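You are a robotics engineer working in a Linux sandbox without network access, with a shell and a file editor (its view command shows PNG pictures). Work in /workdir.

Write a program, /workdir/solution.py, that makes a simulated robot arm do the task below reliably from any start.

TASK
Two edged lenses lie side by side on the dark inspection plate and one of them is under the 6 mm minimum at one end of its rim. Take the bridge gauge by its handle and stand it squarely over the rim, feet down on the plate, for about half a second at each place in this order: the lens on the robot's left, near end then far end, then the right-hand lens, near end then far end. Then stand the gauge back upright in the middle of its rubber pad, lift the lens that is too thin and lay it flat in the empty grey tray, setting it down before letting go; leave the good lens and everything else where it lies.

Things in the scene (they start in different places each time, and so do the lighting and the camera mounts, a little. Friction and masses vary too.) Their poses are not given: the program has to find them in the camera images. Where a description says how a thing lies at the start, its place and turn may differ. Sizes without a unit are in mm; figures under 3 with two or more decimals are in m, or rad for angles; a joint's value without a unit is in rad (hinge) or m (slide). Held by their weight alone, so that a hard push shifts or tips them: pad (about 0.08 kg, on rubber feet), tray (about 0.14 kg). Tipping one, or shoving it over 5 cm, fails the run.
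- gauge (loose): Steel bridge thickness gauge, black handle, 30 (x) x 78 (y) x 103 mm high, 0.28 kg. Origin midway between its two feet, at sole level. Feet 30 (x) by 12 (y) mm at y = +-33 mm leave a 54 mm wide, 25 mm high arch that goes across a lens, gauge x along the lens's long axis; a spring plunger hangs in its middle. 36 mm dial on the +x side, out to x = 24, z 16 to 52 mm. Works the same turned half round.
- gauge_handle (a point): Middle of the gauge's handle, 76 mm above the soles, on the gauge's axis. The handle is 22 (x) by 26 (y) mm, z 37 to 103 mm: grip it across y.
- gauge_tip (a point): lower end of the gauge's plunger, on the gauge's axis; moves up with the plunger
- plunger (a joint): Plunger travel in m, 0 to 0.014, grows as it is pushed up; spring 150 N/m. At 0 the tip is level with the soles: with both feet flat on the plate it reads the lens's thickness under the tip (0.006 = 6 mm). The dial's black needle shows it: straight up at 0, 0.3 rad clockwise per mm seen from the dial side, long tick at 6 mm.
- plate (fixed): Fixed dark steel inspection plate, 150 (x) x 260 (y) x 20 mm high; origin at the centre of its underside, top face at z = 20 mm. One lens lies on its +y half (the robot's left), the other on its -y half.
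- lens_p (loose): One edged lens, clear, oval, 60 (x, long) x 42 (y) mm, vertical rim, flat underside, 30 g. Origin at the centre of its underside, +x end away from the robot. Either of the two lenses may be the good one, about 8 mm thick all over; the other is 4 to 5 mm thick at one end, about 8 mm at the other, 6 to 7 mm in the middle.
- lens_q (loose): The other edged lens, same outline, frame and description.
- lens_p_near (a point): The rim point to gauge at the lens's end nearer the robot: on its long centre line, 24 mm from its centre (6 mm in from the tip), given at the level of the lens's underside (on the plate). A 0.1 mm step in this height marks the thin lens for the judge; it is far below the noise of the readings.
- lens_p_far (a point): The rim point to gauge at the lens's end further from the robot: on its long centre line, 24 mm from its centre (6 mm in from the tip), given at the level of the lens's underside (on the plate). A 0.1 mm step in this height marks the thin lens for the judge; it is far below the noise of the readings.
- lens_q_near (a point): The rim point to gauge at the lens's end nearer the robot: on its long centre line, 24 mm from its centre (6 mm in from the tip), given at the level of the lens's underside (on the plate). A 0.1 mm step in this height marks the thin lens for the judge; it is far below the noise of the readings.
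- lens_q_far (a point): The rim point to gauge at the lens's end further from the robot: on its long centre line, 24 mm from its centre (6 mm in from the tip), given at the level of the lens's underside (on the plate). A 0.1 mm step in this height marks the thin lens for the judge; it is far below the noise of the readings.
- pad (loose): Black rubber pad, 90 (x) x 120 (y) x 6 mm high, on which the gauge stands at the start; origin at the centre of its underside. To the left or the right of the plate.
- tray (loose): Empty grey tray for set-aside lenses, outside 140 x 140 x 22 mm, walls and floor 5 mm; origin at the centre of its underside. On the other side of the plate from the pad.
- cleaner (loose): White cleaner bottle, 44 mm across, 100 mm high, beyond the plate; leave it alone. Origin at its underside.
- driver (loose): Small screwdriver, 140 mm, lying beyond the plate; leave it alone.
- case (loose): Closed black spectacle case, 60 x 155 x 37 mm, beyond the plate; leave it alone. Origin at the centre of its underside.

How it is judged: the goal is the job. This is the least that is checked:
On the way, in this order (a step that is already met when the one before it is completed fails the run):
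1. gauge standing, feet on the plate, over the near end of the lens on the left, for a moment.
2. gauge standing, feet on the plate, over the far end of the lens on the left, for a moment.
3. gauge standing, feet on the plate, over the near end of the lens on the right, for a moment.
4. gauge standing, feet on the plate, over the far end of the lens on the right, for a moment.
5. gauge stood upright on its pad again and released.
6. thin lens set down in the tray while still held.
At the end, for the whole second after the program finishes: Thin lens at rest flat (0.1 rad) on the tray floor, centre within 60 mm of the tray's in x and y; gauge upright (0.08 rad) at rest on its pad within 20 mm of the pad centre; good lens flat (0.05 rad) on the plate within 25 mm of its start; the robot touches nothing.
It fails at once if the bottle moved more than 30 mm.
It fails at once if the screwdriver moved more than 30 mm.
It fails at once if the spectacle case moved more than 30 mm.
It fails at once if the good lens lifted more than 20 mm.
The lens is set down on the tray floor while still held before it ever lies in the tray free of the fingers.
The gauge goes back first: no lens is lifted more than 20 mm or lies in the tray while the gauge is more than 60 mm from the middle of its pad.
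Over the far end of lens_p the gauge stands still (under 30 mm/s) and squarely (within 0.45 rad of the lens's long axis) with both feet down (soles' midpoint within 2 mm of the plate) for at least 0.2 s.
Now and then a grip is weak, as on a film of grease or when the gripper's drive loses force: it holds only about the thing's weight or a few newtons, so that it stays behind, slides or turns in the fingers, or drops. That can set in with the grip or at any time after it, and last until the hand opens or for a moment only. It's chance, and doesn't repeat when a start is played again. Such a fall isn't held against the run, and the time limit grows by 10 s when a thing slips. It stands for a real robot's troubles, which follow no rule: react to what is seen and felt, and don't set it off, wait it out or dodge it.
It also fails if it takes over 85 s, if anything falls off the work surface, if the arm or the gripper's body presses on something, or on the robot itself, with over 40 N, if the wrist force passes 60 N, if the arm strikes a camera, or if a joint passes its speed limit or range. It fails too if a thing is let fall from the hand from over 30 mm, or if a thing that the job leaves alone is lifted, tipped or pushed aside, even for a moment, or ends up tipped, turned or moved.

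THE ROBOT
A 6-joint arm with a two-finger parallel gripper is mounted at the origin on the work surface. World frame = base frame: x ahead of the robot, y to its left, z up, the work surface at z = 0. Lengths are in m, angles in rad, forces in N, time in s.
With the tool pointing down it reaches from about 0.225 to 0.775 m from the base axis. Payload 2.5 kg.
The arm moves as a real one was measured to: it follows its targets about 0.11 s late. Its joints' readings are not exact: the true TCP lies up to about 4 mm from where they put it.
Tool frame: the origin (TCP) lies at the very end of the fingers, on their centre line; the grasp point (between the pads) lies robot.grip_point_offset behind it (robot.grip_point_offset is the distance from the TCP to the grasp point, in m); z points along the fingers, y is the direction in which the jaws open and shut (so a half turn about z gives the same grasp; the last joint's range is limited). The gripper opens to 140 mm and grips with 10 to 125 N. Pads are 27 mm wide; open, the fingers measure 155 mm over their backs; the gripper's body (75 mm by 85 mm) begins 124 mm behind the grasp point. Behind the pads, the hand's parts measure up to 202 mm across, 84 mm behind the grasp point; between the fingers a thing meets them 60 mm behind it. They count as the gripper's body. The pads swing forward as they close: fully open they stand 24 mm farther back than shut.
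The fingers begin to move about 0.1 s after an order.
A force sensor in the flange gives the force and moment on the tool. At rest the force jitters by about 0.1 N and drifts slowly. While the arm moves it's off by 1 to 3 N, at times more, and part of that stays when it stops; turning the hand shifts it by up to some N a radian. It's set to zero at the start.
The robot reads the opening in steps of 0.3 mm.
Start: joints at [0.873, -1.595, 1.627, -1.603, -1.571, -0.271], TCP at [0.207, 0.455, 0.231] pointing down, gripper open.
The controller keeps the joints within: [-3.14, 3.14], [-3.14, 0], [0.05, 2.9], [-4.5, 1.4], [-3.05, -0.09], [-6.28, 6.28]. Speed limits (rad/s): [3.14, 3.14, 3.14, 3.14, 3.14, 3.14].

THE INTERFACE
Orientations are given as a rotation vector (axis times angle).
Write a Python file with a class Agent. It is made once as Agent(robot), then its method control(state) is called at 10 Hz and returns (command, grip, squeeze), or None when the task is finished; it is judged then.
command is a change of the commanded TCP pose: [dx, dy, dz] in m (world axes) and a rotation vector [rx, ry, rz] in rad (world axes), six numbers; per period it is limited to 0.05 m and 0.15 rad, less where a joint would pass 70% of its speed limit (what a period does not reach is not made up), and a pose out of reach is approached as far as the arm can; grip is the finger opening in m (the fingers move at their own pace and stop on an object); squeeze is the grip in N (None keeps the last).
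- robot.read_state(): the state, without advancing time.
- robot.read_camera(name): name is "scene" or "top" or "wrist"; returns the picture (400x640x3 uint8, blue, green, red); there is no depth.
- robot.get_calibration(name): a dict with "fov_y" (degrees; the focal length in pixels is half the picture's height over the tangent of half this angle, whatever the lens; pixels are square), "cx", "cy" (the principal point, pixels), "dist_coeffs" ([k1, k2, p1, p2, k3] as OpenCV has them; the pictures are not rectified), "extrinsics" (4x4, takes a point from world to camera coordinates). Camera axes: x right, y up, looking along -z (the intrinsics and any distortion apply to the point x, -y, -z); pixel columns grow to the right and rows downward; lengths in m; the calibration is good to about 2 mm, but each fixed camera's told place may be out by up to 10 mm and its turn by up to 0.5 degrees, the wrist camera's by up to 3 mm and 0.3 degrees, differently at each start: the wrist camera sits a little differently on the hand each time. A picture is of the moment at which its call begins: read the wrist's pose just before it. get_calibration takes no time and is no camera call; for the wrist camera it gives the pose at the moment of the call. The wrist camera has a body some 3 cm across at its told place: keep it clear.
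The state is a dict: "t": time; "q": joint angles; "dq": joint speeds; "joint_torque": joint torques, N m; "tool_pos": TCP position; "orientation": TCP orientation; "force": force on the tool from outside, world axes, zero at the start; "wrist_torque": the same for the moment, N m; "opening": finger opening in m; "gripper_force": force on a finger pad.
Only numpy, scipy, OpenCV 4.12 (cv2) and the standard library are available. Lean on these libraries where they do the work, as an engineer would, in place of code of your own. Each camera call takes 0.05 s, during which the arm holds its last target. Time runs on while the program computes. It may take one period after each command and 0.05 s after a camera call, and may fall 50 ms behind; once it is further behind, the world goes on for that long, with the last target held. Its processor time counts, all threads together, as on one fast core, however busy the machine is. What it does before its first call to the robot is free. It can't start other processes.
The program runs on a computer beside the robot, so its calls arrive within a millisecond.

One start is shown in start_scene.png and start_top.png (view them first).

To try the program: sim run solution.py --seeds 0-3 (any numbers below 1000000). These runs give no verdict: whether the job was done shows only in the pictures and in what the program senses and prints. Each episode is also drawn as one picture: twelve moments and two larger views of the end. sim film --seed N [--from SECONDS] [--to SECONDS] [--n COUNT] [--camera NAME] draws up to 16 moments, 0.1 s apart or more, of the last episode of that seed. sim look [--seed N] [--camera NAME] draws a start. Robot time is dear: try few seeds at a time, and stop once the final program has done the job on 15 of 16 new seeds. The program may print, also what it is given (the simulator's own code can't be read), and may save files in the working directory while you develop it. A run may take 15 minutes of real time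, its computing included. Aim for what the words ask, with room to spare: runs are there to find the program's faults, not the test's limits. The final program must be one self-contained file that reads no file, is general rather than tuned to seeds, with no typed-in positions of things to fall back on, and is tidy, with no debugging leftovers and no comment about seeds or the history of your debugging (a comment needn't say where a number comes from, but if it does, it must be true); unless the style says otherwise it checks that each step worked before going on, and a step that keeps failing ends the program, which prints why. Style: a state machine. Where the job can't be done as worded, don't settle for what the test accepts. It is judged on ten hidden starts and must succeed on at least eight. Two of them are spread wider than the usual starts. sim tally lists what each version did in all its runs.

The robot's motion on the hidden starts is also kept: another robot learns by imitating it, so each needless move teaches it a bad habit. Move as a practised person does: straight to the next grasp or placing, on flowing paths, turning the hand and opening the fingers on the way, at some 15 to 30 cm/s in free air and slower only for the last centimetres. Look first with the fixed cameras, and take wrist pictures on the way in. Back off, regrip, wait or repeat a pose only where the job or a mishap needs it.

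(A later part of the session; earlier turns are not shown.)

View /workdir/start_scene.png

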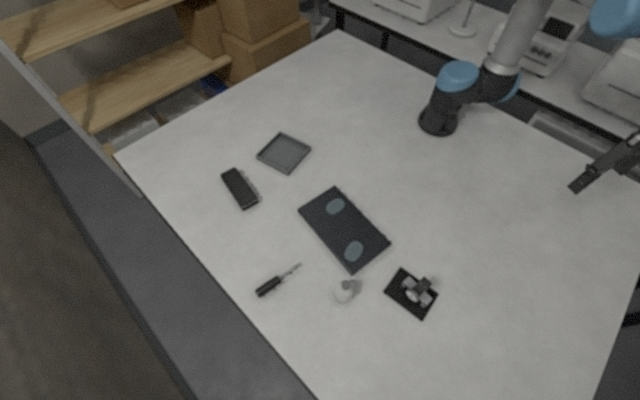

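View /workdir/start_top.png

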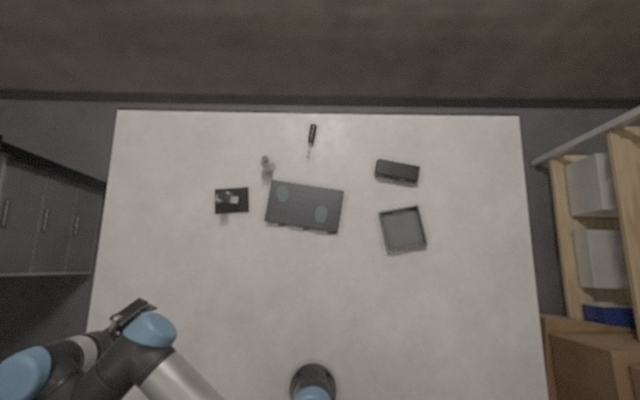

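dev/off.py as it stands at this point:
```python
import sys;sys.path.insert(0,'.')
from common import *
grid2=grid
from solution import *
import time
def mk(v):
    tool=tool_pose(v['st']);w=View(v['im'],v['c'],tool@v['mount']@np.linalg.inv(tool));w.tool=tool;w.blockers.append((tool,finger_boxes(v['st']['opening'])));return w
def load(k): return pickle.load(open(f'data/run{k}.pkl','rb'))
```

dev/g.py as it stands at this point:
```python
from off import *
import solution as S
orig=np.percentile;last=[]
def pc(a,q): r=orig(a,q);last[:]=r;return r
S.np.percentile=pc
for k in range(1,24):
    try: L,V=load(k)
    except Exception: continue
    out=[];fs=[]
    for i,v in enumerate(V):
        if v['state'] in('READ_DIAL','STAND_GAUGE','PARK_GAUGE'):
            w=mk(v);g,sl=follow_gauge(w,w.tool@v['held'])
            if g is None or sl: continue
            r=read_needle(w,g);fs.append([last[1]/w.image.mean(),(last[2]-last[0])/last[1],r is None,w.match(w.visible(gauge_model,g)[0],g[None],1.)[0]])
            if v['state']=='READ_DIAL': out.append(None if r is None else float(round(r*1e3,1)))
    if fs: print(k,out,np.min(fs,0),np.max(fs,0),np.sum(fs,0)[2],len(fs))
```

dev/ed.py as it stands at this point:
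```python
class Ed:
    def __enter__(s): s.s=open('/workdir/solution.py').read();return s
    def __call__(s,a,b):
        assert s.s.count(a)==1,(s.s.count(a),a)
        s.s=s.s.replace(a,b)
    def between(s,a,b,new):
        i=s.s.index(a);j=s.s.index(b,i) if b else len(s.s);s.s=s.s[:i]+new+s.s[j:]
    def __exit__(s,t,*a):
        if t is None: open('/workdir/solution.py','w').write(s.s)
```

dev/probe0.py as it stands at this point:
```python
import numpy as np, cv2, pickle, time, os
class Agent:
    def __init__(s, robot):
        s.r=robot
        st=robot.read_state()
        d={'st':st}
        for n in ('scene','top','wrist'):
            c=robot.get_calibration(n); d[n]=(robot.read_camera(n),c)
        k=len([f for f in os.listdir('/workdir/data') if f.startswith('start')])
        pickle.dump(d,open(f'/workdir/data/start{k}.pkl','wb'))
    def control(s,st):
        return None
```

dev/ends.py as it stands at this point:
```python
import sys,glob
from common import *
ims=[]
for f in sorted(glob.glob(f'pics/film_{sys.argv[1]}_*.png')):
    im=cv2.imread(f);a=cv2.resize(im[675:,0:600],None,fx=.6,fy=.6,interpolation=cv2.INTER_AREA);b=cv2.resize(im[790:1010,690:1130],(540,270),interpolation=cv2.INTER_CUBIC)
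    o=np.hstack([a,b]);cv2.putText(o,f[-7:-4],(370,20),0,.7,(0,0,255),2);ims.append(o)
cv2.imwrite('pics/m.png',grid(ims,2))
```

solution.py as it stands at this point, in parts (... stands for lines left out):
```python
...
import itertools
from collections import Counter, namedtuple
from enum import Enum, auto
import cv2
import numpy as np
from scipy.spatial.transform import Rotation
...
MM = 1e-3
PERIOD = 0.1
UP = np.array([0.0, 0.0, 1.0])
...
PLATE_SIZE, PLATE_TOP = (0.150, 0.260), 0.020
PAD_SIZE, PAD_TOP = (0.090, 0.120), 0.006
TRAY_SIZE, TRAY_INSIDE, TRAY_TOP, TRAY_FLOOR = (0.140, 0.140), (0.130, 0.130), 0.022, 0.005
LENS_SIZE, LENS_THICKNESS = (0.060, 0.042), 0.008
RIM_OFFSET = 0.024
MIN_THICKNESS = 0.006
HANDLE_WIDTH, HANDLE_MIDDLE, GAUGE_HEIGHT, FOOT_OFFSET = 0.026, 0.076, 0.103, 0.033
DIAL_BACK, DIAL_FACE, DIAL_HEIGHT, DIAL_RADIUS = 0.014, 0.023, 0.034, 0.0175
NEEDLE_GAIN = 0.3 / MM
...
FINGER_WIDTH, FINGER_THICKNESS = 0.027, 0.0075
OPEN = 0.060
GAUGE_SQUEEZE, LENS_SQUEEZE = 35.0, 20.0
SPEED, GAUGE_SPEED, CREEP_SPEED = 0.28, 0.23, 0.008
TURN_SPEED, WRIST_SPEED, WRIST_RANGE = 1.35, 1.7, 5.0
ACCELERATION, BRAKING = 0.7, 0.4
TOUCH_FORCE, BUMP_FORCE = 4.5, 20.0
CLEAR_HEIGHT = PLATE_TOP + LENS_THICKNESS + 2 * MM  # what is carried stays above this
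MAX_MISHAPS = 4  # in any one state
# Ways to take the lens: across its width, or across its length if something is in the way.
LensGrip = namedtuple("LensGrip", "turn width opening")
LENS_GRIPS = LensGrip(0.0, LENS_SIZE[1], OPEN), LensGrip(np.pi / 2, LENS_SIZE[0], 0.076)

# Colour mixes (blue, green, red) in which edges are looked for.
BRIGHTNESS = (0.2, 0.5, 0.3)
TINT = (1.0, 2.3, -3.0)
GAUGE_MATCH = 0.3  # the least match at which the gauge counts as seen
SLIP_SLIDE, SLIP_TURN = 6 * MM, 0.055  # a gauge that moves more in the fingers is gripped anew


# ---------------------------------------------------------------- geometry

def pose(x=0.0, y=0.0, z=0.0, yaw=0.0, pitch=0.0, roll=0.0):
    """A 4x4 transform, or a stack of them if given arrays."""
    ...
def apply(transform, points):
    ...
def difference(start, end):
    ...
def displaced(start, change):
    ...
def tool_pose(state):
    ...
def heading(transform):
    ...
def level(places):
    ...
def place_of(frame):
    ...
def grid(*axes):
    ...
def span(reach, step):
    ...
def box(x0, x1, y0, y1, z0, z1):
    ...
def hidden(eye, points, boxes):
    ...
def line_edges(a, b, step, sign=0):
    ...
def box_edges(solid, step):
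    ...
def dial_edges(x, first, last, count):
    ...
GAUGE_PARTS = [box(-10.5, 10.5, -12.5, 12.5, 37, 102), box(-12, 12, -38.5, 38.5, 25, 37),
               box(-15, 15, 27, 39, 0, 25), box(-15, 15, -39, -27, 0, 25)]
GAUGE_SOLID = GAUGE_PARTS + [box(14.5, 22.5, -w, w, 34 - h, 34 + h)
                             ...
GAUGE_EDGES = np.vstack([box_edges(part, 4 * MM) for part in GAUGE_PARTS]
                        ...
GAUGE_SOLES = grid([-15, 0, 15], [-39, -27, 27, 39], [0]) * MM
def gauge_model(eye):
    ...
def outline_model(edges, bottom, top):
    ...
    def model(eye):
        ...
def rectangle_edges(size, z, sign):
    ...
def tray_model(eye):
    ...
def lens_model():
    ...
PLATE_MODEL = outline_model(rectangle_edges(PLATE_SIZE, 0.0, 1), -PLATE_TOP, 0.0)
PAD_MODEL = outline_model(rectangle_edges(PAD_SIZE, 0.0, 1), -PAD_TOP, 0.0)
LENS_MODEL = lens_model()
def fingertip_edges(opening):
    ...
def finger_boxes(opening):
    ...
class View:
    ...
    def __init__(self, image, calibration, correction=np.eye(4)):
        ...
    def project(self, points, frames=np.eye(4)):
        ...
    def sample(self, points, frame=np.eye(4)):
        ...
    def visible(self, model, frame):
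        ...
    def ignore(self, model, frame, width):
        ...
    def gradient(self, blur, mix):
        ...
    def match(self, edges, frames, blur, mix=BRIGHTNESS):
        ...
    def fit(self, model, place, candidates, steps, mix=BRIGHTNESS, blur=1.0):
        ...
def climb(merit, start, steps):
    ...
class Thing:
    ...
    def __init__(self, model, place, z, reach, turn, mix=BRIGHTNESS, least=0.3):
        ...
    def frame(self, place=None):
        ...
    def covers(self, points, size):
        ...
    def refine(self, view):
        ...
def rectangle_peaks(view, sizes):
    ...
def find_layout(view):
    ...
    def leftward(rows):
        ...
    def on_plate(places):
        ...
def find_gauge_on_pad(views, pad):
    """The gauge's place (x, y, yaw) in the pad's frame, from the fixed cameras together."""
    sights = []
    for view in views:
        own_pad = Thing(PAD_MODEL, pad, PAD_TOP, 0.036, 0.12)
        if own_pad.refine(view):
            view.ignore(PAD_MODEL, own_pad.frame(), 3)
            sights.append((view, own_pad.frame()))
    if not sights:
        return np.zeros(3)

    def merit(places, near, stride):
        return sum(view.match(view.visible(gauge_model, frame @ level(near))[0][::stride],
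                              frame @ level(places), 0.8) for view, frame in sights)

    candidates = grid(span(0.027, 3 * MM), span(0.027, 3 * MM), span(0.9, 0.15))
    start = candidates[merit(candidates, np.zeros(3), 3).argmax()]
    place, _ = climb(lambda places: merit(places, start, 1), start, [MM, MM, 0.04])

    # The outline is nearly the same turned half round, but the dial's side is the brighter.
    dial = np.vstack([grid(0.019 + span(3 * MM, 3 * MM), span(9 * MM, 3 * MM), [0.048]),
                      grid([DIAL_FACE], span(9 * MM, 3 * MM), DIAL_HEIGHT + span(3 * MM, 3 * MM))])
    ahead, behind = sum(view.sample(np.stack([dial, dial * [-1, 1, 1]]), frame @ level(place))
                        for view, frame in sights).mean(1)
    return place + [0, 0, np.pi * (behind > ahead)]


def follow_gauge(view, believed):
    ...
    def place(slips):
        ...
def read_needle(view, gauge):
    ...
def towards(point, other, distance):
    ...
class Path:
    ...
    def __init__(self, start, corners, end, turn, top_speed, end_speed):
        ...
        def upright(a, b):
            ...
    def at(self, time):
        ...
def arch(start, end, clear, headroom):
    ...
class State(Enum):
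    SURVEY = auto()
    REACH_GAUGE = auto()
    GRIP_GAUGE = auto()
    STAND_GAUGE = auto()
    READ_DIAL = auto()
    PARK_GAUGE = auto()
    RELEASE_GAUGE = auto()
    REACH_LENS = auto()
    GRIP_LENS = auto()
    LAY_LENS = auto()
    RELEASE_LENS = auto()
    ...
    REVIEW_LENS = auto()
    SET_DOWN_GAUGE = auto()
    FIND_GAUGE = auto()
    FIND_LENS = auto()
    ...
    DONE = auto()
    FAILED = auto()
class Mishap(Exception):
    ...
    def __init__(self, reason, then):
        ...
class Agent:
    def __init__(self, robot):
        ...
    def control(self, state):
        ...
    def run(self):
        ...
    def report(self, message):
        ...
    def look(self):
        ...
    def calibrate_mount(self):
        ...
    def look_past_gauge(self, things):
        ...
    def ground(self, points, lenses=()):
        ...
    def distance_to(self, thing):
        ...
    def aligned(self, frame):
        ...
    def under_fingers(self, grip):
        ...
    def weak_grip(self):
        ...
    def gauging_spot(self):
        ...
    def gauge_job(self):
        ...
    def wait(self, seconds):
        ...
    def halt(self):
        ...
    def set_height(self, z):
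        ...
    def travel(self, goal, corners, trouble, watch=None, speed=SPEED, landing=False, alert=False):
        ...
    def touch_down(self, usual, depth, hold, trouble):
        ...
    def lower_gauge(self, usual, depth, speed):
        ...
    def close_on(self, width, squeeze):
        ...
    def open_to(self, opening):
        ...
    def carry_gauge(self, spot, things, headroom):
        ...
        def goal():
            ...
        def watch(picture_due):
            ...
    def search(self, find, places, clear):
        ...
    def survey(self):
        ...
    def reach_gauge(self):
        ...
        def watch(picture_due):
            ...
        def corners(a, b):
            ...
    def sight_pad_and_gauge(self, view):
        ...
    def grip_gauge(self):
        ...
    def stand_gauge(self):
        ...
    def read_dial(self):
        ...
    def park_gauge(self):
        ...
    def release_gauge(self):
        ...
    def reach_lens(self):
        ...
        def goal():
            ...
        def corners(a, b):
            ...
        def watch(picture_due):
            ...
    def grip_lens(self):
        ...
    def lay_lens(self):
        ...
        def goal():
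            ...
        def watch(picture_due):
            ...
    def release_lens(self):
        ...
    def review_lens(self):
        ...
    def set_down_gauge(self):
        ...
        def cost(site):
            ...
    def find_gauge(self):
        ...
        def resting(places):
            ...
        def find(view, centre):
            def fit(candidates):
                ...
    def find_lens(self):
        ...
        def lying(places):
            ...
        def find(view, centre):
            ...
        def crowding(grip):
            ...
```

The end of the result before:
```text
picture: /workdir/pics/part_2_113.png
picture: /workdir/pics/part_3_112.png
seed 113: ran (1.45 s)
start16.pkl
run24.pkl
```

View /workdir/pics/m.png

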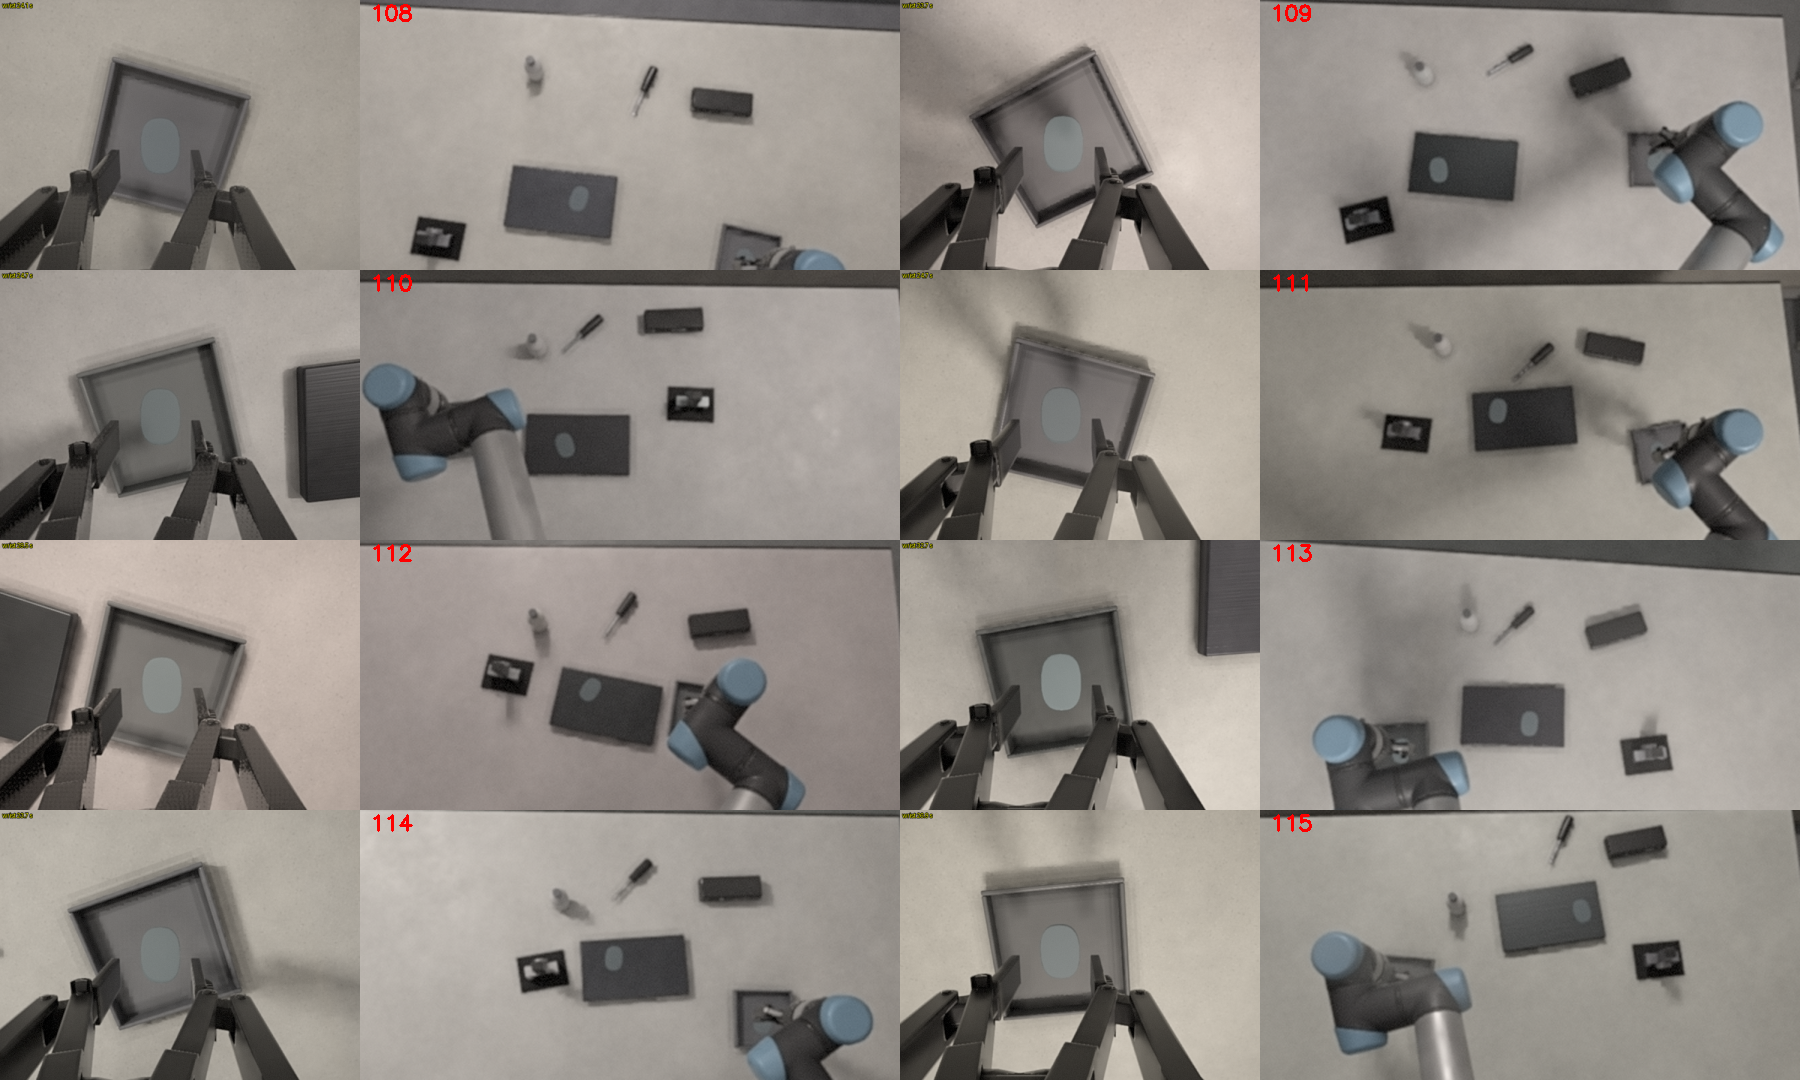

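```bash
cd /workdir; cat > dev/g.py <<'E'
from off import *
ims=[]
for k in range(17):
    d=pickle.load(open(f'data/start{k}.pkl','rb'));vs=[View(*d[n]) for n in('top','scene')];pad=find_layout(vs[0])[1][1]
    p=find_gauge_on_pad(vs,pad);q=p.copy();q[2]=(q[2]+1.57)%np.pi-1.57;out=[];mm=[]
    for v in vs:
        o=Thing(PAD_MODEL,pad,PAD_TOP,.036,.12);o.refine(View(v.image,d['top' if v is vs[0] else 'scene'][1]));F=o.frame()@level(q)
        dial=np.vstack([grid(0.019+span(3*MM,3*MM),span(9*MM,3*MM),[0.048]),grid([DIAL_FACE],span(9*MM,3*MM),DIAL_HEIGHT+span(3*MM,3*MM))])
        s=v.sample(np.stack([dial,dial*[-1,1,1]]),F);out.append(s.mean(1).round())
        mm.append(np.subtract(*[v.match(v.visible(gauge_model,G)[0],G[None],.8)[0] for G in(F,F@pose(yaw=np.pi))]))
        if k==16:
            u,w=v.project(np.array([[0,0,.04]]),F);u,w=int(u[0]),int(w[0]);im=cv2.resize(v.image[w-30:w+30,u-30:u+30],None,fx=10,fy=10,interpolation=cv2.INTER_CUBIC);im=(255*(im/255)**.7).astype(np.uint8);ims.append(im.copy())
            for pts,c in((v.visible(gauge_model,F)[0][:,:3],(0,0,255)),(dial,(0,255,0)),(dial*[-1,1,1],(255,0,0))):
                for a,b in zip(*v.project(pts,F)): cv2.circle(im,(round((a-u+30.5)*10),round((b-w+30.5)*10)),2,c,-1)
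            ims.append(im)
    print(k,p,*out,np.round(mm,3))
cv2.imwrite('pics/m.png',grid2(ims,2))
E
python3 dev/g.py
```

View /workdir/pics/m.png

View /workdir/pics/part_3_112.png

```text
0 [-0.007   0.0018  0.055 ] [123.  52.] [105.  91.] [0.019 0.066]
1 [ 0.0147 -0.0048 -0.09  ] [65. 28.] [70. 26.] [0.027 0.013]
2 [-0.0003  0.0053 -0.06  ] [67. 15.] [105.  56.] [0.009 0.058]
3 [-0.0076 -0.0029  2.9416] [ 41. 111.] [ 36. 108.] [-0.008 -0.001]
4 [ 0.0035  0.0016 -0.01  ] [53. 28.] [77. 52.] [0.032 0.056]
5 [-0.0041  0.0036  0.085 ] [76. 28.] [91. 88.] [0.03  0.073]
6 [-0.0038  0.0021 -0.24  ] [84. 17.] [111.  67.] [0.02  0.039]
7 [-0.0031 -0.0035  0.05  ] [68. 54.] [96. 65.] [-0.006  0.082]
8 [-0.0049 -0.0021 -0.275 ] [123.  29.] [99. 61.] [-0.003  0.088]
9 [-0.0008  0.0009  3.6716] [ 66. 124.] [30. 66.] [-0.044  0.013]
10 [-0.0056  0.001  -0.08  ] [98. 32.] [99. 55.] [0.016 0.051]
11 [ 0.005   0.0074 -0.21  ] [105.  18.] [112.  50.] [-0.007  0.059]
12 [ 0.0036 -0.0025  0.015 ] [71. 53.] [89. 61.] [0.021 0.042]
13 [-0.014 -0.002  0.025] [145.  52.] [99. 73.] [-0.013  0.063]
14 [ 0.0035 -0.0008  0.145 ] [120.  51.] [98. 51.] [0.015 0.044]
15 [ 0.0026 -0.0003  0.055 ] [91. 10.] [120.  80.] [0.017 0.06 ]
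16 [-0.0071  0.0061  2.9616] [82. 60.] [ 89. 126.] [0.012 0.046]
```

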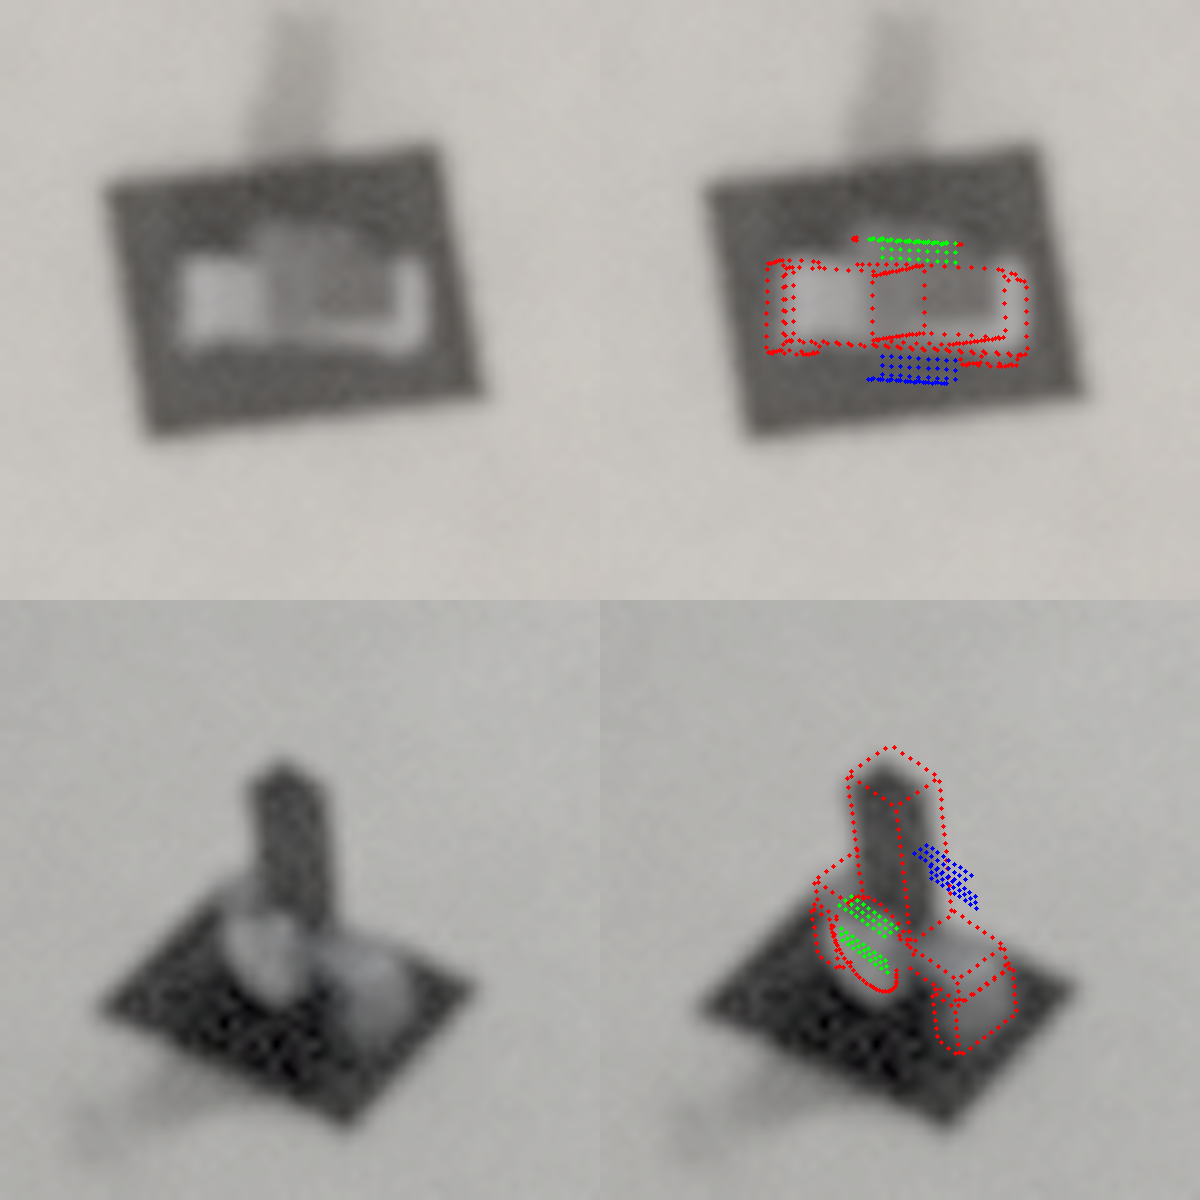

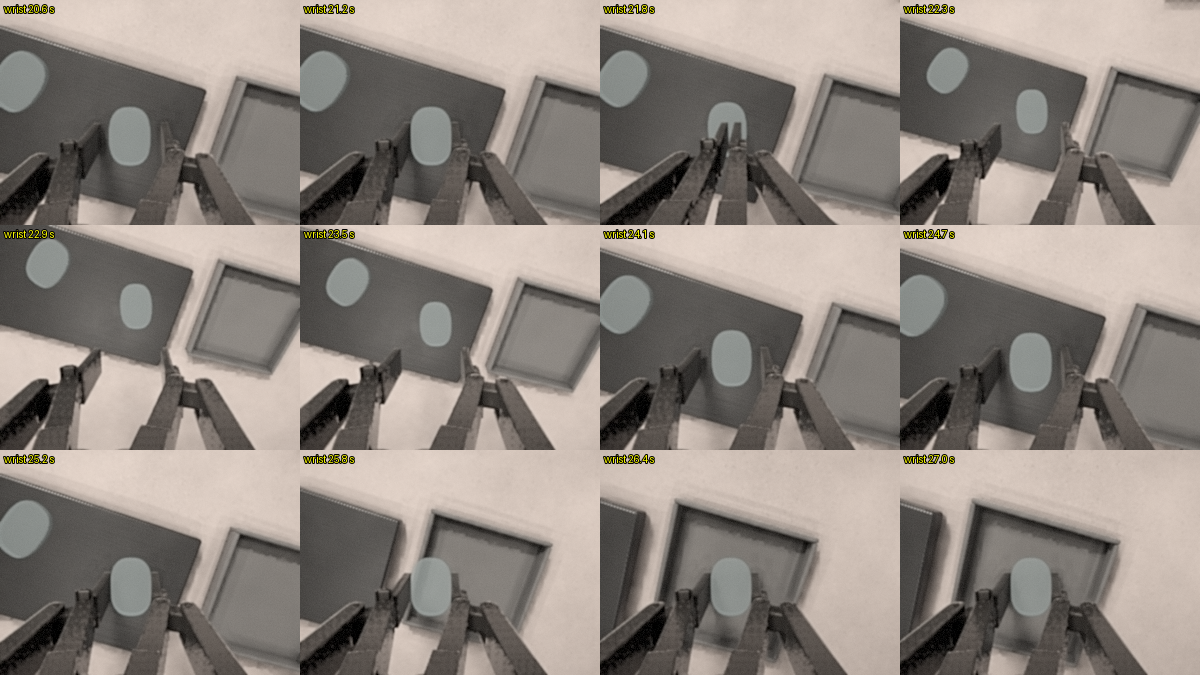

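```bash
cd /workdir; cat > dev/edit.py <<'E'
from ed import Ed
with Ed() as rep:
    rep.between("    # The outline is nearly the same turned half round","    return place + [0, 0, np.pi",'''    # The outline is nearly the same turned half round, but from above the dial's rim is
    # brighter than the pad on the other side.
    view, frame = max(sights, key=lambda sight: sight[0].eye[2])
    rim = grid(0.018 + span(2 * MM, 2 * MM), span(9 * MM, 3 * MM), [0.048])
    ahead, behind = np.median(view.sample(np.stack([rim, rim * [-1, 1, 1]]), frame @ level(place)), 1)
''')
E
python3 dev/edit.py; cat > dev/g.py <<'E'
from off import *
import solution as S
om=np.median
def md(a,*k): r=om(a,*k);print(r.round(),end=' ');return r
S.np.median=md
for k in range(17):
    d=pickle.load(open(f'data/start{k}.pkl','rb'));vs=[View(*d[n]) for n in('top','scene')];pad=find_layout(vs[0])[1][1]
    print(k,find_gauge_on_pad(vs,pad))
E
python3 dev/g.py; sed -n '/^class Thing/,/# -* states$/p' solution.py
```

```text
[109.  50.] 0 [-0.007   0.0018  0.055 ]
[60. 40.] 1 [ 0.0147 -0.0048 -0.09  ]
[67. 18.] 2 [-0.0003  0.0053 -0.06  ]
[ 44. 110.] 3 [-0.0076 -0.0029  2.9416]
[53. 36.] 4 [ 0.0035  0.0016 -0.01  ]
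[67. 28.] 5 [-0.0041  0.0036  0.085 ]
[90. 22.] 6 [-0.0038  0.0021 -0.24  ]
[69. 57.] 7 [-0.0031 -0.0035  0.05  ]
[125.  29.] 8 [-0.0049 -0.0021 -0.275 ]
[ 71. 135.] 9 [-0.0008  0.0009  3.6716]
[97. 34.] 10 [-0.0056  0.001  -0.08  ]
[109.  23.] 11 [ 0.005   0.0074 -0.21  ]
[71. 55.] 12 [ 0.0036 -0.0025  0.015 ]
[137.  52.] 13 [-0.014 -0.002  0.025]
[116.  52.] 14 [ 0.0035 -0.0008  0.145 ]
[93. 14.] 15 [ 0.0026 -0.0003  0.055 ]
[83. 59.] 16 [-0.0071  0.0061 -0.18  ]
class Thing:
    """Something that rests at height z. Its place (x, y, yaw) is known to within the distance
    `reach` and the angle `turn`; it counts as seen when its model matches by `least`."""

    def __init__(self, model, place, z, reach, turn, mix=BRIGHTNESS, least=0.3):
        self.model, self.mix, self.least = model, mix, least
        self.place, self.z, self.roll = np.array(place, float), z, 0.0
        self.reach, self.turn = reach, turn
        self.seen = False

    def frame(self, place=None):
        x, y, yaw = (self.place if place is None else place).T
        return pose(x, y, self.z, yaw, roll=self.roll)

    def covers(self, points, size):
        local = (points[..., :2] - self.place[:2]) @ self.frame()[:2, :2]
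        return np.all(np.abs(local) < np.divide(size, 2), -1)

    def refine(self, view):
        """Look for the thing near where it is believed to be; True if it was found."""
        need = 0.5 if self.seen else 0.65
        if view.visible(self.model, self.frame())[1] < need:
            return False
        shifts = span(self.reach, 3 * MM)
        candidates = self.place + grid(shifts, shifts, span(self.turn, 0.12))
        place, match, share = view.fit(self.model, self.frame, candidates, [MM, MM, 0.02], self.mix)
        if match < self.least or share < need:
            return False
        unmoved = self.seen and np.linalg.norm((place - self.place)[:2]) < 3 * MM
        self.place += (place - self.place) * (0.7 * share if unmoved else 1.0)
        self.reach, self.turn, self.seen = 6 * MM, 0.12, True
        return True


def rectangle_peaks(view, sizes):
    """For each size, rows (match, x, y, yaw) of where a dark rectangle may lie on the table."""
    cell = 3 * MM
    xs, ys = np.arange(0.90, 0.15, -cell), np.arange(0.69, -0.69, -cell)
    table = view.sample(grid(xs, ys, [0.014]).reshape(len(xs), len(ys), 3))
    table = cv2.GaussianBlur(np.log(table + 8), (0, 0), 1.0)
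    peaks = [[] for _ in sizes]
    for degrees in np.arange(-45.0, 45.0, 5.0):
        turn = cv2.getRotationMatrix2D((len(ys) / 2, len(xs) / 2), -degrees, 1)
        turn[1, 2] += 80
        turned = cv2.warpAffine(table, turn, (len(ys), len(xs) + 160), borderMode=cv2.BORDER_REPLICATE)
        down, right = (np.tanh(2.5 * cv2.Sobel(turned, -1, *d)) for d in ((0, 1), (1, 0)))
        for size, found in zip(sizes, peaks):
            rows, columns = (round(s / cell / 2) for s in size)
            level, upright = cv2.blur(down, (2 * columns - 1, 1)), cv2.blur(right, (1, 2 * rows - 1))
            sides = np.stack([-np.roll(level, rows, 0), np.roll(level, -rows, 0),
                              -np.roll(upright, columns, 1), np.roll(upright, -columns, 1)])
            match = (sides.mean(0) + sides.min(0)) / 2
            v, u = np.nonzero(match > 0.3)
            column, row = cv2.invertAffineTransform(turn) @ [u, v, np.ones(len(u))]
            found.append(np.c_[match[v, u], xs[0] - row * cell, ys[0] - column * cell,
                               np.full(len(u), np.radians(degrees))])
    return [np.vstack(found) for found in peaks]


def find_layout(view):
    """Rough places (x, y, yaw) of the plate, pad, tray, left lens and right lens in a fixed
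    camera's view, and how sure the least certain one is (about 1 when all are plain)."""
    plates, pads, trays = rectangle_peaks(view, [PLATE_SIZE, PAD_SIZE, TRAY_SIZE])
    if not len(plates):
        return 0.0, None
    plate = plates[plates[:, 0].argmax()]
    top = pose(*plate[1:3], PLATE_TOP, plate[3])

    def leftward(rows):
        return (rows[..., 1:3] - plate[1:3]) @ top[:2, 1]

    def on_plate(places):
        return top @ level(places)

    pads = pads[np.abs(leftward(pads)) > PLATE_SIZE[1] / 2]
    if not len(pads):
        return 0.0, None
    pad = pads[pads[:, 0].argmax()]
    trays = trays[-np.sign(leftward(pad)) * leftward(trays) > PLATE_SIZE[1] / 2]
    if not len(trays):
        return 0.0, None
    tray = trays[trays[:, 0].argmax()]
    places, certainty = [plate[1:], pad[1:], tray[1:]], [plate[0] / 0.8, pad[0] / 0.8, tray[0] / 0.55]
    for side in (1, -1):
        candidates = grid(span(0.052, 4 * MM), side * 0.068 + span(0.044, 4 * MM), span(0.9, 0.3))
        found, match, _ = view.fit(LENS_MODEL, on_plate, candidates, [2 * MM, 2 * MM, 0.1], TINT)
        places.append(place_of(on_plate(found)))
        certainty.append(match / 0.4)
    return min(certainty), places


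def find_gauge_on_pad(views, pad):
    """The gauge's place (x, y, yaw) in the pad's frame, from the fixed cameras together."""
    sights = []
    for view in views:
        own_pad = Thing(PAD_MODEL, pad, PAD_TOP, 0.036, 0.12)
        if own_pad.refine(view):
            view.ignore(PAD_MODEL, own_pad.frame(), 3)
            sights.append((view, own_pad.frame()))
    if not sights:
        return np.zeros(3)

    def merit(places, near, stride):
        return sum(view.match(view.visible(gauge_model, frame @ level(near))[0][::stride],
                              frame @ level(places), 0.8) for view, frame in sights)

    candidates = grid(span(0.027, 3 * MM), span(0.027, 3 * MM), span(0.9, 0.15))
    start = candidates[merit(candidates, np.zeros(3), 3).argmax()]
    place, _ = climb(lambda places: merit(places, start, 1), start, [MM, MM, 0.04])

    # The outline is nearly the same turned half round, but from above the dial's rim is
    # brighter than the pad on the other side.
    view, frame = max(sights, key=lambda sight: sight[0].eye[2])
    rim = grid(0.018 + span(2 * MM, 2 * MM), span(9 * MM, 3 * MM), [0.048])
    ahead, behind = np.median(view.sample(np.stack([rim, rim * [-1, 1, 1]]), frame @ level(place)), 1)
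    return place + [0, 0, np.pi * (behind > ahead)]


def follow_gauge(view, believed):
    """Where the gauge hangs in the fingers (None if it is not seen), and if it has slipped."""
    def place(slips):
        pivot = believed @ pose(z=HANDLE_MIDDLE, pitch=slips[..., 1])
        return pivot @ pose(z=slips[..., 0] - HANDLE_MIDDLE)

    candidates = grid(np.arange(-25, 4) * 2 * MM, span(0.48, 0.06))
    slip, match, _ = view.fit(gauge_model, place, candidates, [0.7 * MM, 0.015])
    if match < 0.75 * GAUGE_MATCH:
        return None, True
    unmoved = view.match(view.visible(gauge_model, believed)[0], believed[None], 1.0)[0]
    moved = abs(slip[0]) > SLIP_SLIDE or abs(slip[1]) > SLIP_TURN
    if moved and match < unmoved + 0.04:
        return believed, False
    return place(slip), moved


def read_needle(view, gauge):
    """The plunger's travel as the dial shows it; None unless a dark needle is seen on a
    bright, even face."""
    angles = np.arange(-0.6, 4.3, 0.02)
    radii = np.linspace(0, 11 * MM, 20)
    hubs = grid(span(MM, 0.5 * MM), DIAL_HEIGHT + span(2 * MM, 0.5 * MM))
    y = hubs[:, 0, None, None] + np.sin(angles)[:, None] * radii
    z = hubs[:, 1, None, None] + np.cos(angles)[:, None] * radii
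    points = np.stack([np.full_like(y, DIAL_FACE + 0.5 * MM), y, z], -1)
    shade = view.sample(points.reshape(len(hubs), -1, 3), gauge).reshape(y.shape)
    dim, face, bright = np.percentile(shade[len(hubs) // 2, :, 6:], [25, 50, 75])
    darkness = 1 - shade / face
    needle, hub = darkness[..., 4:].mean(2), darkness[..., 0]
    best = np.unravel_index(np.argmax(needle + hub), needle.shape)
    if face < 0.45 * view.image.mean() or bright - dim > 0.25 * face or needle[best] < 0.15:
        return None
    return angles[best[1]] / NEEDLE_GAIN


# ---------------------------------------------------------------- motion

def towards(point, other, distance):
    return point + (other - point) * min(1.0, distance / (np.linalg.norm(other - point) + 1e-9))


class Path:
    """A timed path through corners (point, rounding before it, rounding after it).

    The hand's turn is spread over the part between the upright first and last stretches."""

    def __init__(self, start, corners, end, turn, top_speed, end_speed):
        knots = [start] + [corner[0] for corner in corners] + [end]
        pieces = [start]
        u = np.linspace(0, 1, 24)[:, None]
        for (point, before, after), last, following in zip(corners, knots, knots[2:]):
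            a, b = towards(point, last, before), towards(point, following, after)
            pieces.append((1 - u) ** 2 * a + 2 * u * (1 - u) * point + u ** 2 * b)
        rough = np.vstack(pieces + [end])
        along = np.r_[0, np.cumsum(np.linalg.norm(np.diff(rough, axis=0), axis=1) + 1e-6)]
        s = np.linspace(0, along[-1], max(20, int(along[-1] / (2 * MM))))
        self.points = np.stack([np.interp(s, along, column) for column in rough.T], 1)

        def upright(a, b):
            return np.linalg.norm((a - b)[:2]) < 1e-6

        first = along[1] if corners and upright(start, knots[1]) else 0.0
        last = along[-2] if corners and upright(end, knots[-2]) else s[-1]
        share = (s - first) / (last - first + 1e-9)
        turning = np.clip(np.minimum(share, 1 - share) / 0.2, 1e-9, 1)
        self.progress = np.cumsum(turning) / np.sum(turning)
        self.progress[s >= last] = 1.0

        bend = np.linalg.norm(np.gradient(np.gradient(self.points, s, axis=0), s, axis=0), axis=1)
        limit = np.minimum(np.sqrt(1.5 * ACCELERATION / (bend + 1e-6)), top_speed)
        turn_rate = np.gradient(self.progress, s)
        base_rate = np.gradient(np.arctan2(self.points[:, 1], self.points[:, 0]), s)
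        slowness = max(np.linalg.norm(turn) * turn_rate.max() / TURN_SPEED,
                       np.abs(turn[2] * turn_rate - base_rate).max() / WRIST_SPEED, 1e-6)
        limit = np.where((s > first) & (s < last), np.minimum(limit, 1 / slowness), limit)
        limit[0], limit[-1] = 0.0, end_speed
        rate = np.where(s < s[-1], ACCELERATION, BRAKING)
        speed = np.sqrt(np.min(limit ** 2 + 2 * rate * np.abs(s[:, None] - s), 1))
        self.times = np.r_[0, np.cumsum(2 * np.diff(s) / (speed[1:] + speed[:-1]))]

    def at(self, time):
        """The point reached at this time and the share of the turn done by then."""
        point = np.array([np.interp(time, self.times, column) for column in self.points.T])
        return point, np.interp(time, self.times, self.progress)


def arch(start, end, clear, headroom):
    """Corners for a move that goes sideways only above the height `clear`."""
    rounding = min(0.07, np.linalg.norm(end[:2] - start[:2]) / 2)
    corners = []
    if start[2] < clear:
        corners.append((np.r_[start[:2], clear + headroom], headroom, rounding))
    if end[2] < clear:
        corners.append((np.r_[end[:2], clear + headroom], rounding, headroom))
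    return corners


# ---------------------------------------------------------------- the job

class State(Enum):
    SURVEY = auto()
    REACH_GAUGE = auto()
    GRIP_GAUGE = auto()
    STAND_GAUGE = auto()
    READ_DIAL = auto()
    PARK_GAUGE = auto()
    RELEASE_GAUGE = auto()
    REACH_LENS = auto()
    GRIP_LENS = auto()
    LAY_LENS = auto()
    RELEASE_LENS = auto()
    # Only after a mishap:
    REVIEW_LENS = auto()
    SET_DOWN_GAUGE = auto()
    FIND_GAUGE = auto()
    FIND_LENS = auto()
    # The ends:
    DONE = auto()
    FAILED = auto()


class Mishap(Exception):
    """A step did not work; `then` is the state that deals with it."""

    def __init__(self, reason, then):
        super().__init__(reason)
        self.then = then


class Agent:
    def __init__(self, robot):
        self.robot = robot
        self.now = robot.read_state()
        self.sent = self.target = tool_pose(self.now)  # the last and the next commanded pose
        self.grip, self.squeeze = self.now["opening"], GAUGE_SQUEEZE
        self.mount_error = np.eye(4)
        self.plate = self.pad = self.tray = self.gauge = self.thin = None
        self.lenses = []  # left, right
        self.grasp = None  # the intended pose of the hand on the gauge
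        self.held = None  # the pose of the gauge or the lens in the hand
        self.facing = None  # a half turn if the dial faces the robot
        self.route = None  # where the gauge's last carry began and was to end
        self.sag = 0.0  # how far the gauge has crept down in the fingers
        self.readings = []
        self.lens_grip, self.missed_grips = LENS_GRIPS[0], Counter()
        self.state = State.SURVEY
        self.machine = self.run()

    def control(self, state):
        self.now = state
        try:
            next(self.machine)
        except StopIteration:
            return None
        command, self.sent = difference(self.sent, self.target), self.target
        return command, self.grip, self.squeeze

    def run(self):
        mishaps = Counter()
        while self.state not in (State.DONE, State.FAILED):
            try:
                self.state = yield from getattr(self, self.state.name.lower())()
            except Mishap as mishap:
                self.report(mishap)
                mishaps[self.state] += 1
                self.state = mishap.then if mishaps[self.state] <= MAX_MISHAPS else State.FAILED
                if self.state is State.FAILED:
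                    self.report(f"giving up, because {mishap}")
                yield from self.halt()

    def report(self, message):
        print(f"{self.now['t']:5.1f} s  {self.state.name}: {message}")

    # ------------------------------------------------------------ sensing

    def look(self):
        """A wrist picture that knows where the fingers are."""
        state = self.robot.read_state()
        tool = tool_pose(state)
        calibration = self.robot.get_calibration("wrist")
        correction = tool @ self.mount_error @ np.linalg.inv(tool)
        view = View(self.robot.read_camera("wrist"), calibration, correction)
        view.tool = tool
        view.blockers.append((tool, finger_boxes(state["opening"])))
        return view

    def calibrate_mount(self):
        """Find how the wrist camera sits on the hand from where it sees the open fingertips."""
        view = self.look()
        view.blockers.clear()
        edges = fingertip_edges(self.now["opening"])
        candidates = grid(span(5 * MM, MM), span(5 * MM, MM), span(4 * MM, 2 * MM), [0.0])
        error, match, _ = view.fit(lambda eye: edges, lambda p: view.tool @ pose(*p.T), candidates,
                                   [0.5 * MM, 0.5 * MM, MM, 0.002])
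        if match > 0.4:
            self.mount_error = pose(*error)

    def look_past_gauge(self, things):
        """Check that the gauge still sits in the hand, and refine the things seen beside it."""
        view = self.look()
        gauge, slipped = follow_gauge(view, view.tool @ self.held)
        if slipped:
            raise Mishap("the gauge has slipped in the fingers", State.SET_DOWN_GAUGE)
        self.sag = max(0.0, (view.tool @ self.held - gauge)[2, 3])
        view.blockers.append((gauge, GAUGE_SOLID))
        for thing in things:
            thing.refine(view)
        return view, gauge

    def ground(self, points, lenses=()):
        """The height of what lies under the points."""
        height = np.zeros(points.shape[:-1])
        height[self.plate.covers(points, PLATE_SIZE)] = PLATE_TOP
        height[self.pad.covers(points, PAD_SIZE)] = PAD_TOP
        height[self.tray.covers(points, TRAY_SIZE)] = TRAY_TOP
        height[self.tray.covers(points, TRAY_INSIDE)] = TRAY_FLOOR
        for lens in lenses:
            height[lens.covers(points, LENS_SIZE)] = lens.z + LENS_THICKNESS
        return height

    def distance_to(self, thing):
        return np.linalg.norm(self.now["tool_pos"][:2] - thing.place[:2])

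    def aligned(self, frame):
        """The frame, or the same turned half round, whichever points more like the hand."""
        return frame if frame[:2, 0] @ self.target[:2, 0] > 0 else frame @ pose(yaw=np.pi)

    def under_fingers(self, grip):
        """How far the ground rises above the thin lens's own, where the pads come down and close."""
        margin = 6 * MM
        across = np.arange(grip.width / 2, grip.opening / 2 + FINGER_THICKNESS + margin, 2 * MM)
        points = grid(span(FINGER_WIDTH / 2 + margin, 2 * MM), np.r_[across, -across], [0.0])
        others = [lens for lens in self.lenses if lens is not self.thin]
        heights = self.ground(apply(self.thin.frame() @ pose(yaw=grip.turn), points), others)
        return np.maximum(heights - self.thin.z, 0.0)

    def weak_grip(self):
        return self.now["gripper_force"] < 0.5 * self.squeeze

    def gauging_spot(self):
        """Where the gauge is to stand next: left lens, then right; near end, then far."""
        lens, far = divmod(len(self.readings), 2)
        return self.lenses[lens].frame() @ pose(x=RIM_OFFSET if far else -RIM_OFFSET) @ self.facing

    def gauge_job(self):
        return State.STAND_GAUGE if len(self.readings) < 4 else State.PARK_GAUGE

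    # ------------------------------------------------------------ moving

    def wait(self, seconds):
        for _ in range(round(seconds / PERIOD)):
            yield

    def halt(self):
        """Stop short, and ease off if the hand is pressing on something."""
        pressing = np.linalg.norm(self.now["force"]) > BUMP_FORCE / 2
        back = difference(self.target, tool_pose(self.now))
        self.target = displaced(self.target, back * (1.0 if pressing else 0.35))
        yield from self.wait(0.3)

    def set_height(self, z):
        self.target = pose(z=z - self.target[2, 3]) @ self.target

    def travel(self, goal, corners, trouble, watch=None, speed=SPEED, landing=False, alert=False):
        """Move to goal(), which may shift as `watch` refines the scene on the way.

        `watch` is called every period and told if a picture is due: every third period and,
        if `alert`, on any jolt. A bump leads to the state `trouble`. A landing ends at creeping
        speed, or early on a touch. Returns the upward force that was usual on the way."""
        start, planned = self.target, goal()
        a, b, turn = start[:3, 3], planned[:3, 3], difference(start, planned)[3:]
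        if abs(self.now["q"][5] - turn[2]) > WRIST_RANGE and abs(turn[2]) > 1:
            turn *= 1 - 2 * np.pi / np.linalg.norm(turn)
        path = Path(a, corners(a, b), b, turn, speed, CREEP_SPEED if landing else 0.0)
        count = int(np.ceil(path.times[-1] / PERIOD))
        update, share = np.zeros(6), 0.0
        forces, usual = [], self.now["force"]
        for tick in range(count):
            force = self.now["force"]
            if tick > 1:
                forces.append(force)
                usual = np.median(forces[-12:], 0)
                if landing and share == 1 and force[2] - usual[2] > TOUCH_FORCE:
                    break
                if np.linalg.norm(force) > BUMP_FORCE:
                    raise Mishap("the hand met an obstacle", trouble)
            if watch:
                jolt = abs(force[2] - usual[2]) > 2.2 or np.linalg.norm(force - usual) > 4
                watch(1 < tick < count - 2 and (tick % 3 == 0 or alert and jolt))
            update += (difference(planned, goal()) - update) * max(0.4, 1 / (count - tick))
            point, share = path.at(path.times[-1] * (tick + 1) / count)
            self.target = displaced(displaced(start, np.r_[point - a, share * turn]), share * update)
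            yield
        return usual[2]

    def touch_down(self, usual, depth, hold, trouble):
        """Creep down, by `depth` at most, until the upward force rises above `usual`, and
        rest there for `hold` seconds."""
        lowest = self.target[2, 3] - depth
        while True:
            while self.now["force"][2] - usual < TOUCH_FORCE:
                if self.target[2, 3] < lowest:
                    raise Mishap("nothing was touched on the way down", trouble)
                self.set_height(self.target[2, 3] - CREEP_SPEED * PERIOD)
                yield
            self.set_height(self.now["tool_pos"][2] - 0.2 * MM)
            yield from self.wait(hold)
            if self.now["force"][2] - usual > 2.0:
                return

    def lower_gauge(self, usual, depth, speed):
        """Go down until the gauge's weight is off the hand: a weak grip builds up no more."""
        for _ in range(round(depth / speed / PERIOD)):
            if self.now["force"][2] - usual > 2.5:
                break
            self.set_height(self.target[2, 3] - speed * PERIOD)
            yield
        self.set_height(self.now["tool_pos"][2])

    def close_on(self, width, squeeze):
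        """Close the fingers; True if they stop on something of this width."""
        self.grip, self.squeeze = 0.0, squeeze
        for tick in range(15):
            last = self.now["opening"]
            yield
            if tick > 1 and abs(self.now["opening"] - last) < 0.5 * MM:
                break
        lost = difference(self.target, tool_pose(self.now))
        if np.linalg.norm(lost[:3]) > MM or np.linalg.norm(lost[3:]) > 0.01:
            self.sent = self.target = tool_pose(self.now)  # the arm did not follow all commands
        return abs(self.now["opening"] - width) < 4 * MM

    def open_to(self, opening):
        self.grip = opening
        for _ in range(10):
            yield
            if self.now["opening"] > opening - 0.014:
                return
        raise Mishap("the fingers do not open", State.FAILED)

    def carry_gauge(self, spot, things, headroom):
        """Carry the gauge to spot() and stand it there, refining the things on the way."""
        def goal():
            return pose(z=self.sag + 1.5 * MM) @ spot() @ np.linalg.inv(self.held)

        def watch(picture_due):
            if self.now["opening"] < HANDLE_WIDTH - 5 * MM:
                raise Mishap("the gauge has left the fingers", State.FIND_GAUGE)
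            if self.weak_grip():
                raise Mishap("the grip on the gauge has gone weak", State.SET_DOWN_GAUGE)
            if picture_due:
                self.look_past_gauge(things)

        self.route = (self.target @ self.held)[:3, 3], spot()[:3, 3]
        clear = CLEAR_HEIGHT + self.sag + self.target[2, 3] - self.route[0][2]
        usual = yield from self.travel(goal, lambda a, b: arch(a, b, clear, headroom),
                                       State.SET_DOWN_GAUGE, watch, GAUGE_SPEED, landing=True, alert=True)
        yield from self.touch_down(usual, 0.010, 0.3, State.SET_DOWN_GAUGE)

    def search(self, find, places, clear):
        """Call find(view, place) from over each of the places in turn, until it succeeds."""
        yaw = heading(self.target)
        for place in places:
            lookout = pose(*place, clear + 0.02, yaw) @ pose(x=-0.03, pitch=0.2, roll=np.pi)
            yield from self.travel(lambda: lookout, lambda a, b: arch(a, b, clear, 0.02), State.FAILED)
            yield from self.wait(0.2)
            if find(self.look(), place):
                return True
        return False

    # ------------------------------------------------------------ states
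```

```bash
cd /workdir; cat > dev/edit.py <<'E'
from ed import Ed
with Ed() as rep:
    rep('''            level, upright = cv2.blur(down, (2 * columns - 1, 1)), cv2.blur(right, (1, 2 * rows - 1))
            sides = np.stack([-np.roll(level, rows, 0), np.roll(level, -rows, 0),
                              -np.roll(upright, columns, 1), np.roll(upright, -columns, 1)])''','''            ends, flanks = cv2.blur(down, (2 * columns - 1, 1)), cv2.blur(right, (1, 2 * rows - 1))
            sides = np.stack([-np.roll(ends, rows, 0), np.roll(ends, -rows, 0),
                              -np.roll(flanks, columns, 1), np.roll(flanks, -columns, 1)])''')
    rep.s=rep.s.replace("0.75 * GAUGE_MATCH","HELD_MATCH")
    rep("GAUGE_MATCH = 0.3  # the least match at which the gauge counts as seen\n","\n# What counts as seen, and as slipped.\nGAUGE_MATCH, HELD_MATCH = 0.3, 0.225  # the least match of a gauge standing free, and in the hand\n")
E
python3 dev/edit.py; python3 -m py_compile solution.py && sim run solution.py --seeds 200-207 | grep -v drawn
```

```text
seed 200: ran (34.88 s, 0.47 s of it while the program computed)
  peaks (forces smoothed over 0.04 s; joint_speed as a share of its limit): {'wrist_N': 15.1, 'joint_speed': 0.45}
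  printed:
      6.2 s  READ_DIAL: the gauge does not stand squarely over the rim
      9.3 s  READ_DIAL: left lens, near end: 7.5 mm
     10.1 s  STAND_GAUGE: the gauge has slipped in the fingers
     14.2 s  READ_DIAL: left lens, far end: 7.7 mm
     16.6 s  READ_DIAL: the gauge does not stand squarely over the rim
     19.8 s  READ_DIAL: right lens, near end: 7.5 mm
     21.8 s  READ_DIAL: right lens, far end: 3.7 mm
     33.5 s  RELEASE_LENS: the thin lens lies in the tray
seed 201: ran (25.93 s, 0.28 s of it while the program computed)
  peaks (forces smoothed over 0.04 s; joint_speed as a share of its limit): {'wrist_N': 13.52, 'joint_speed': 0.48}
  printed:
      8.8 s  READ_DIAL: left lens, near end: 7.8 mm
     10.5 s  READ_DIAL: left lens, far end: 7.7 mm
     12.7 s  READ_DIAL: right lens, near end: 7.3 mm
     14.4 s  READ_DIAL: right lens, far end: 3.7 mm
     24.6 s  RELEASE_LENS: the thin lens lies in the tray
seed 202: ran (26.0 s, 0.3 s of it while the program computed)
  peaks (forces smoothed over 0.04 s; joint_speed as a share of its limit): {'wrist_N': 18.05, 'joint_speed': 0.28}
  printed:
      8.1 s  READ_DIAL: left lens, near end: 7.4 mm
     10.1 s  READ_DIAL: left lens, far end: 3.8 mm
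     12.7 s  READ_DIAL: right lens, near end: 7.9 mm
     14.8 s  READ_DIAL: right lens, far end: 7.8 mm
     24.6 s  RELEASE_LENS: the thin lens lies in the tray
seed 203: ran (25.08 s, 0.28 s of it while the program computed)
  peaks (forces smoothed over 0.04 s; joint_speed as a share of its limit): {'wrist_N': 19.25, 'joint_speed': 0.29}
  printed:
      7.6 s  READ_DIAL: left lens, near end: 8.0 mm
      9.6 s  READ_DIAL: left lens, far end: 7.7 mm
     11.6 s  READ_DIAL: right lens, near end: 7.5 mm
     13.7 s  READ_DIAL: right lens, far end: 4.0 mm
     23.7 s  RELEASE_LENS: the thin lens lies in the tray
seed 204: ran (25.74 s, 0.24 s of it while the program computed)
  peaks (forces smoothed over 0.04 s; joint_speed as a share of its limit): {'wrist_N': 12.02, 'joint_speed': 0.55}
  printed:
      8.1 s  READ_DIAL: left lens, near end: 7.6 mm
     10.2 s  READ_DIAL: left lens, far end: 7.7 mm
     12.4 s  READ_DIAL: right lens, near end: 7.5 mm
     14.3 s  READ_DIAL: right lens, far end: 3.9 mm
     24.4 s  RELEASE_LENS: the thin lens lies in the tray
seed 205: ran (28.82 s, 0.42 s of it while the program computed)
  peaks (forces smoothed over 0.04 s; joint_speed as a share of its limit): {'wrist_N': 12.47, 'joint_speed': 0.27}
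  printed:
      5.0 s  STAND_GAUGE: the grip on the gauge has gone weak
     10.6 s  READ_DIAL: left lens, near end: 7.9 mm
     12.5 s  READ_DIAL: left lens, far end: 7.8 mm
     14.7 s  READ_DIAL: right lens, near end: 7.5 mm
     16.6 s  READ_DIAL: right lens, far end: 4.1 mm
     27.5 s  RELEASE_LENS: the thin lens lies in the tray
seed 206: ran (27.94 s, 0.24 s of it while the program computed)
  peaks (forces smoothed over 0.04 s; joint_speed as a share of its limit): {'wrist_N': 16.14, 'joint_speed': 0.27}
  printed:
      9.0 s  READ_DIAL: left lens, near end: 7.3 mm
     11.0 s  READ_DIAL: left lens, far end: 3.9 mm
     13.4 s  READ_DIAL: right lens, near end: 7.9 mm
     15.4 s  READ_DIAL: right lens, far end: 7.7 mm
     26.6 s  RELEASE_LENS: the thin lens lies in the tray
seed 207: ran (22.65 s, 0.25 s of it while the program computed)
  peaks (forces smoothed over 0.04 s; joint_speed as a share of its limit): {'wrist_N': 19.4, 'joint_speed': 0.38}
  printed:
      5.7 s  READ_DIAL: left lens, near end: 7.1 mm
      7.3 s  READ_DIAL: left lens, far end: 3.8 mm
      9.4 s  READ_DIAL: right lens, near end: 7.5 mm
     11.2 s  READ_DIAL: right lens, far end: 7.5 mm
     21.3 s  RELEASE_LENS: the thin lens lies in the tray
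8 run
```

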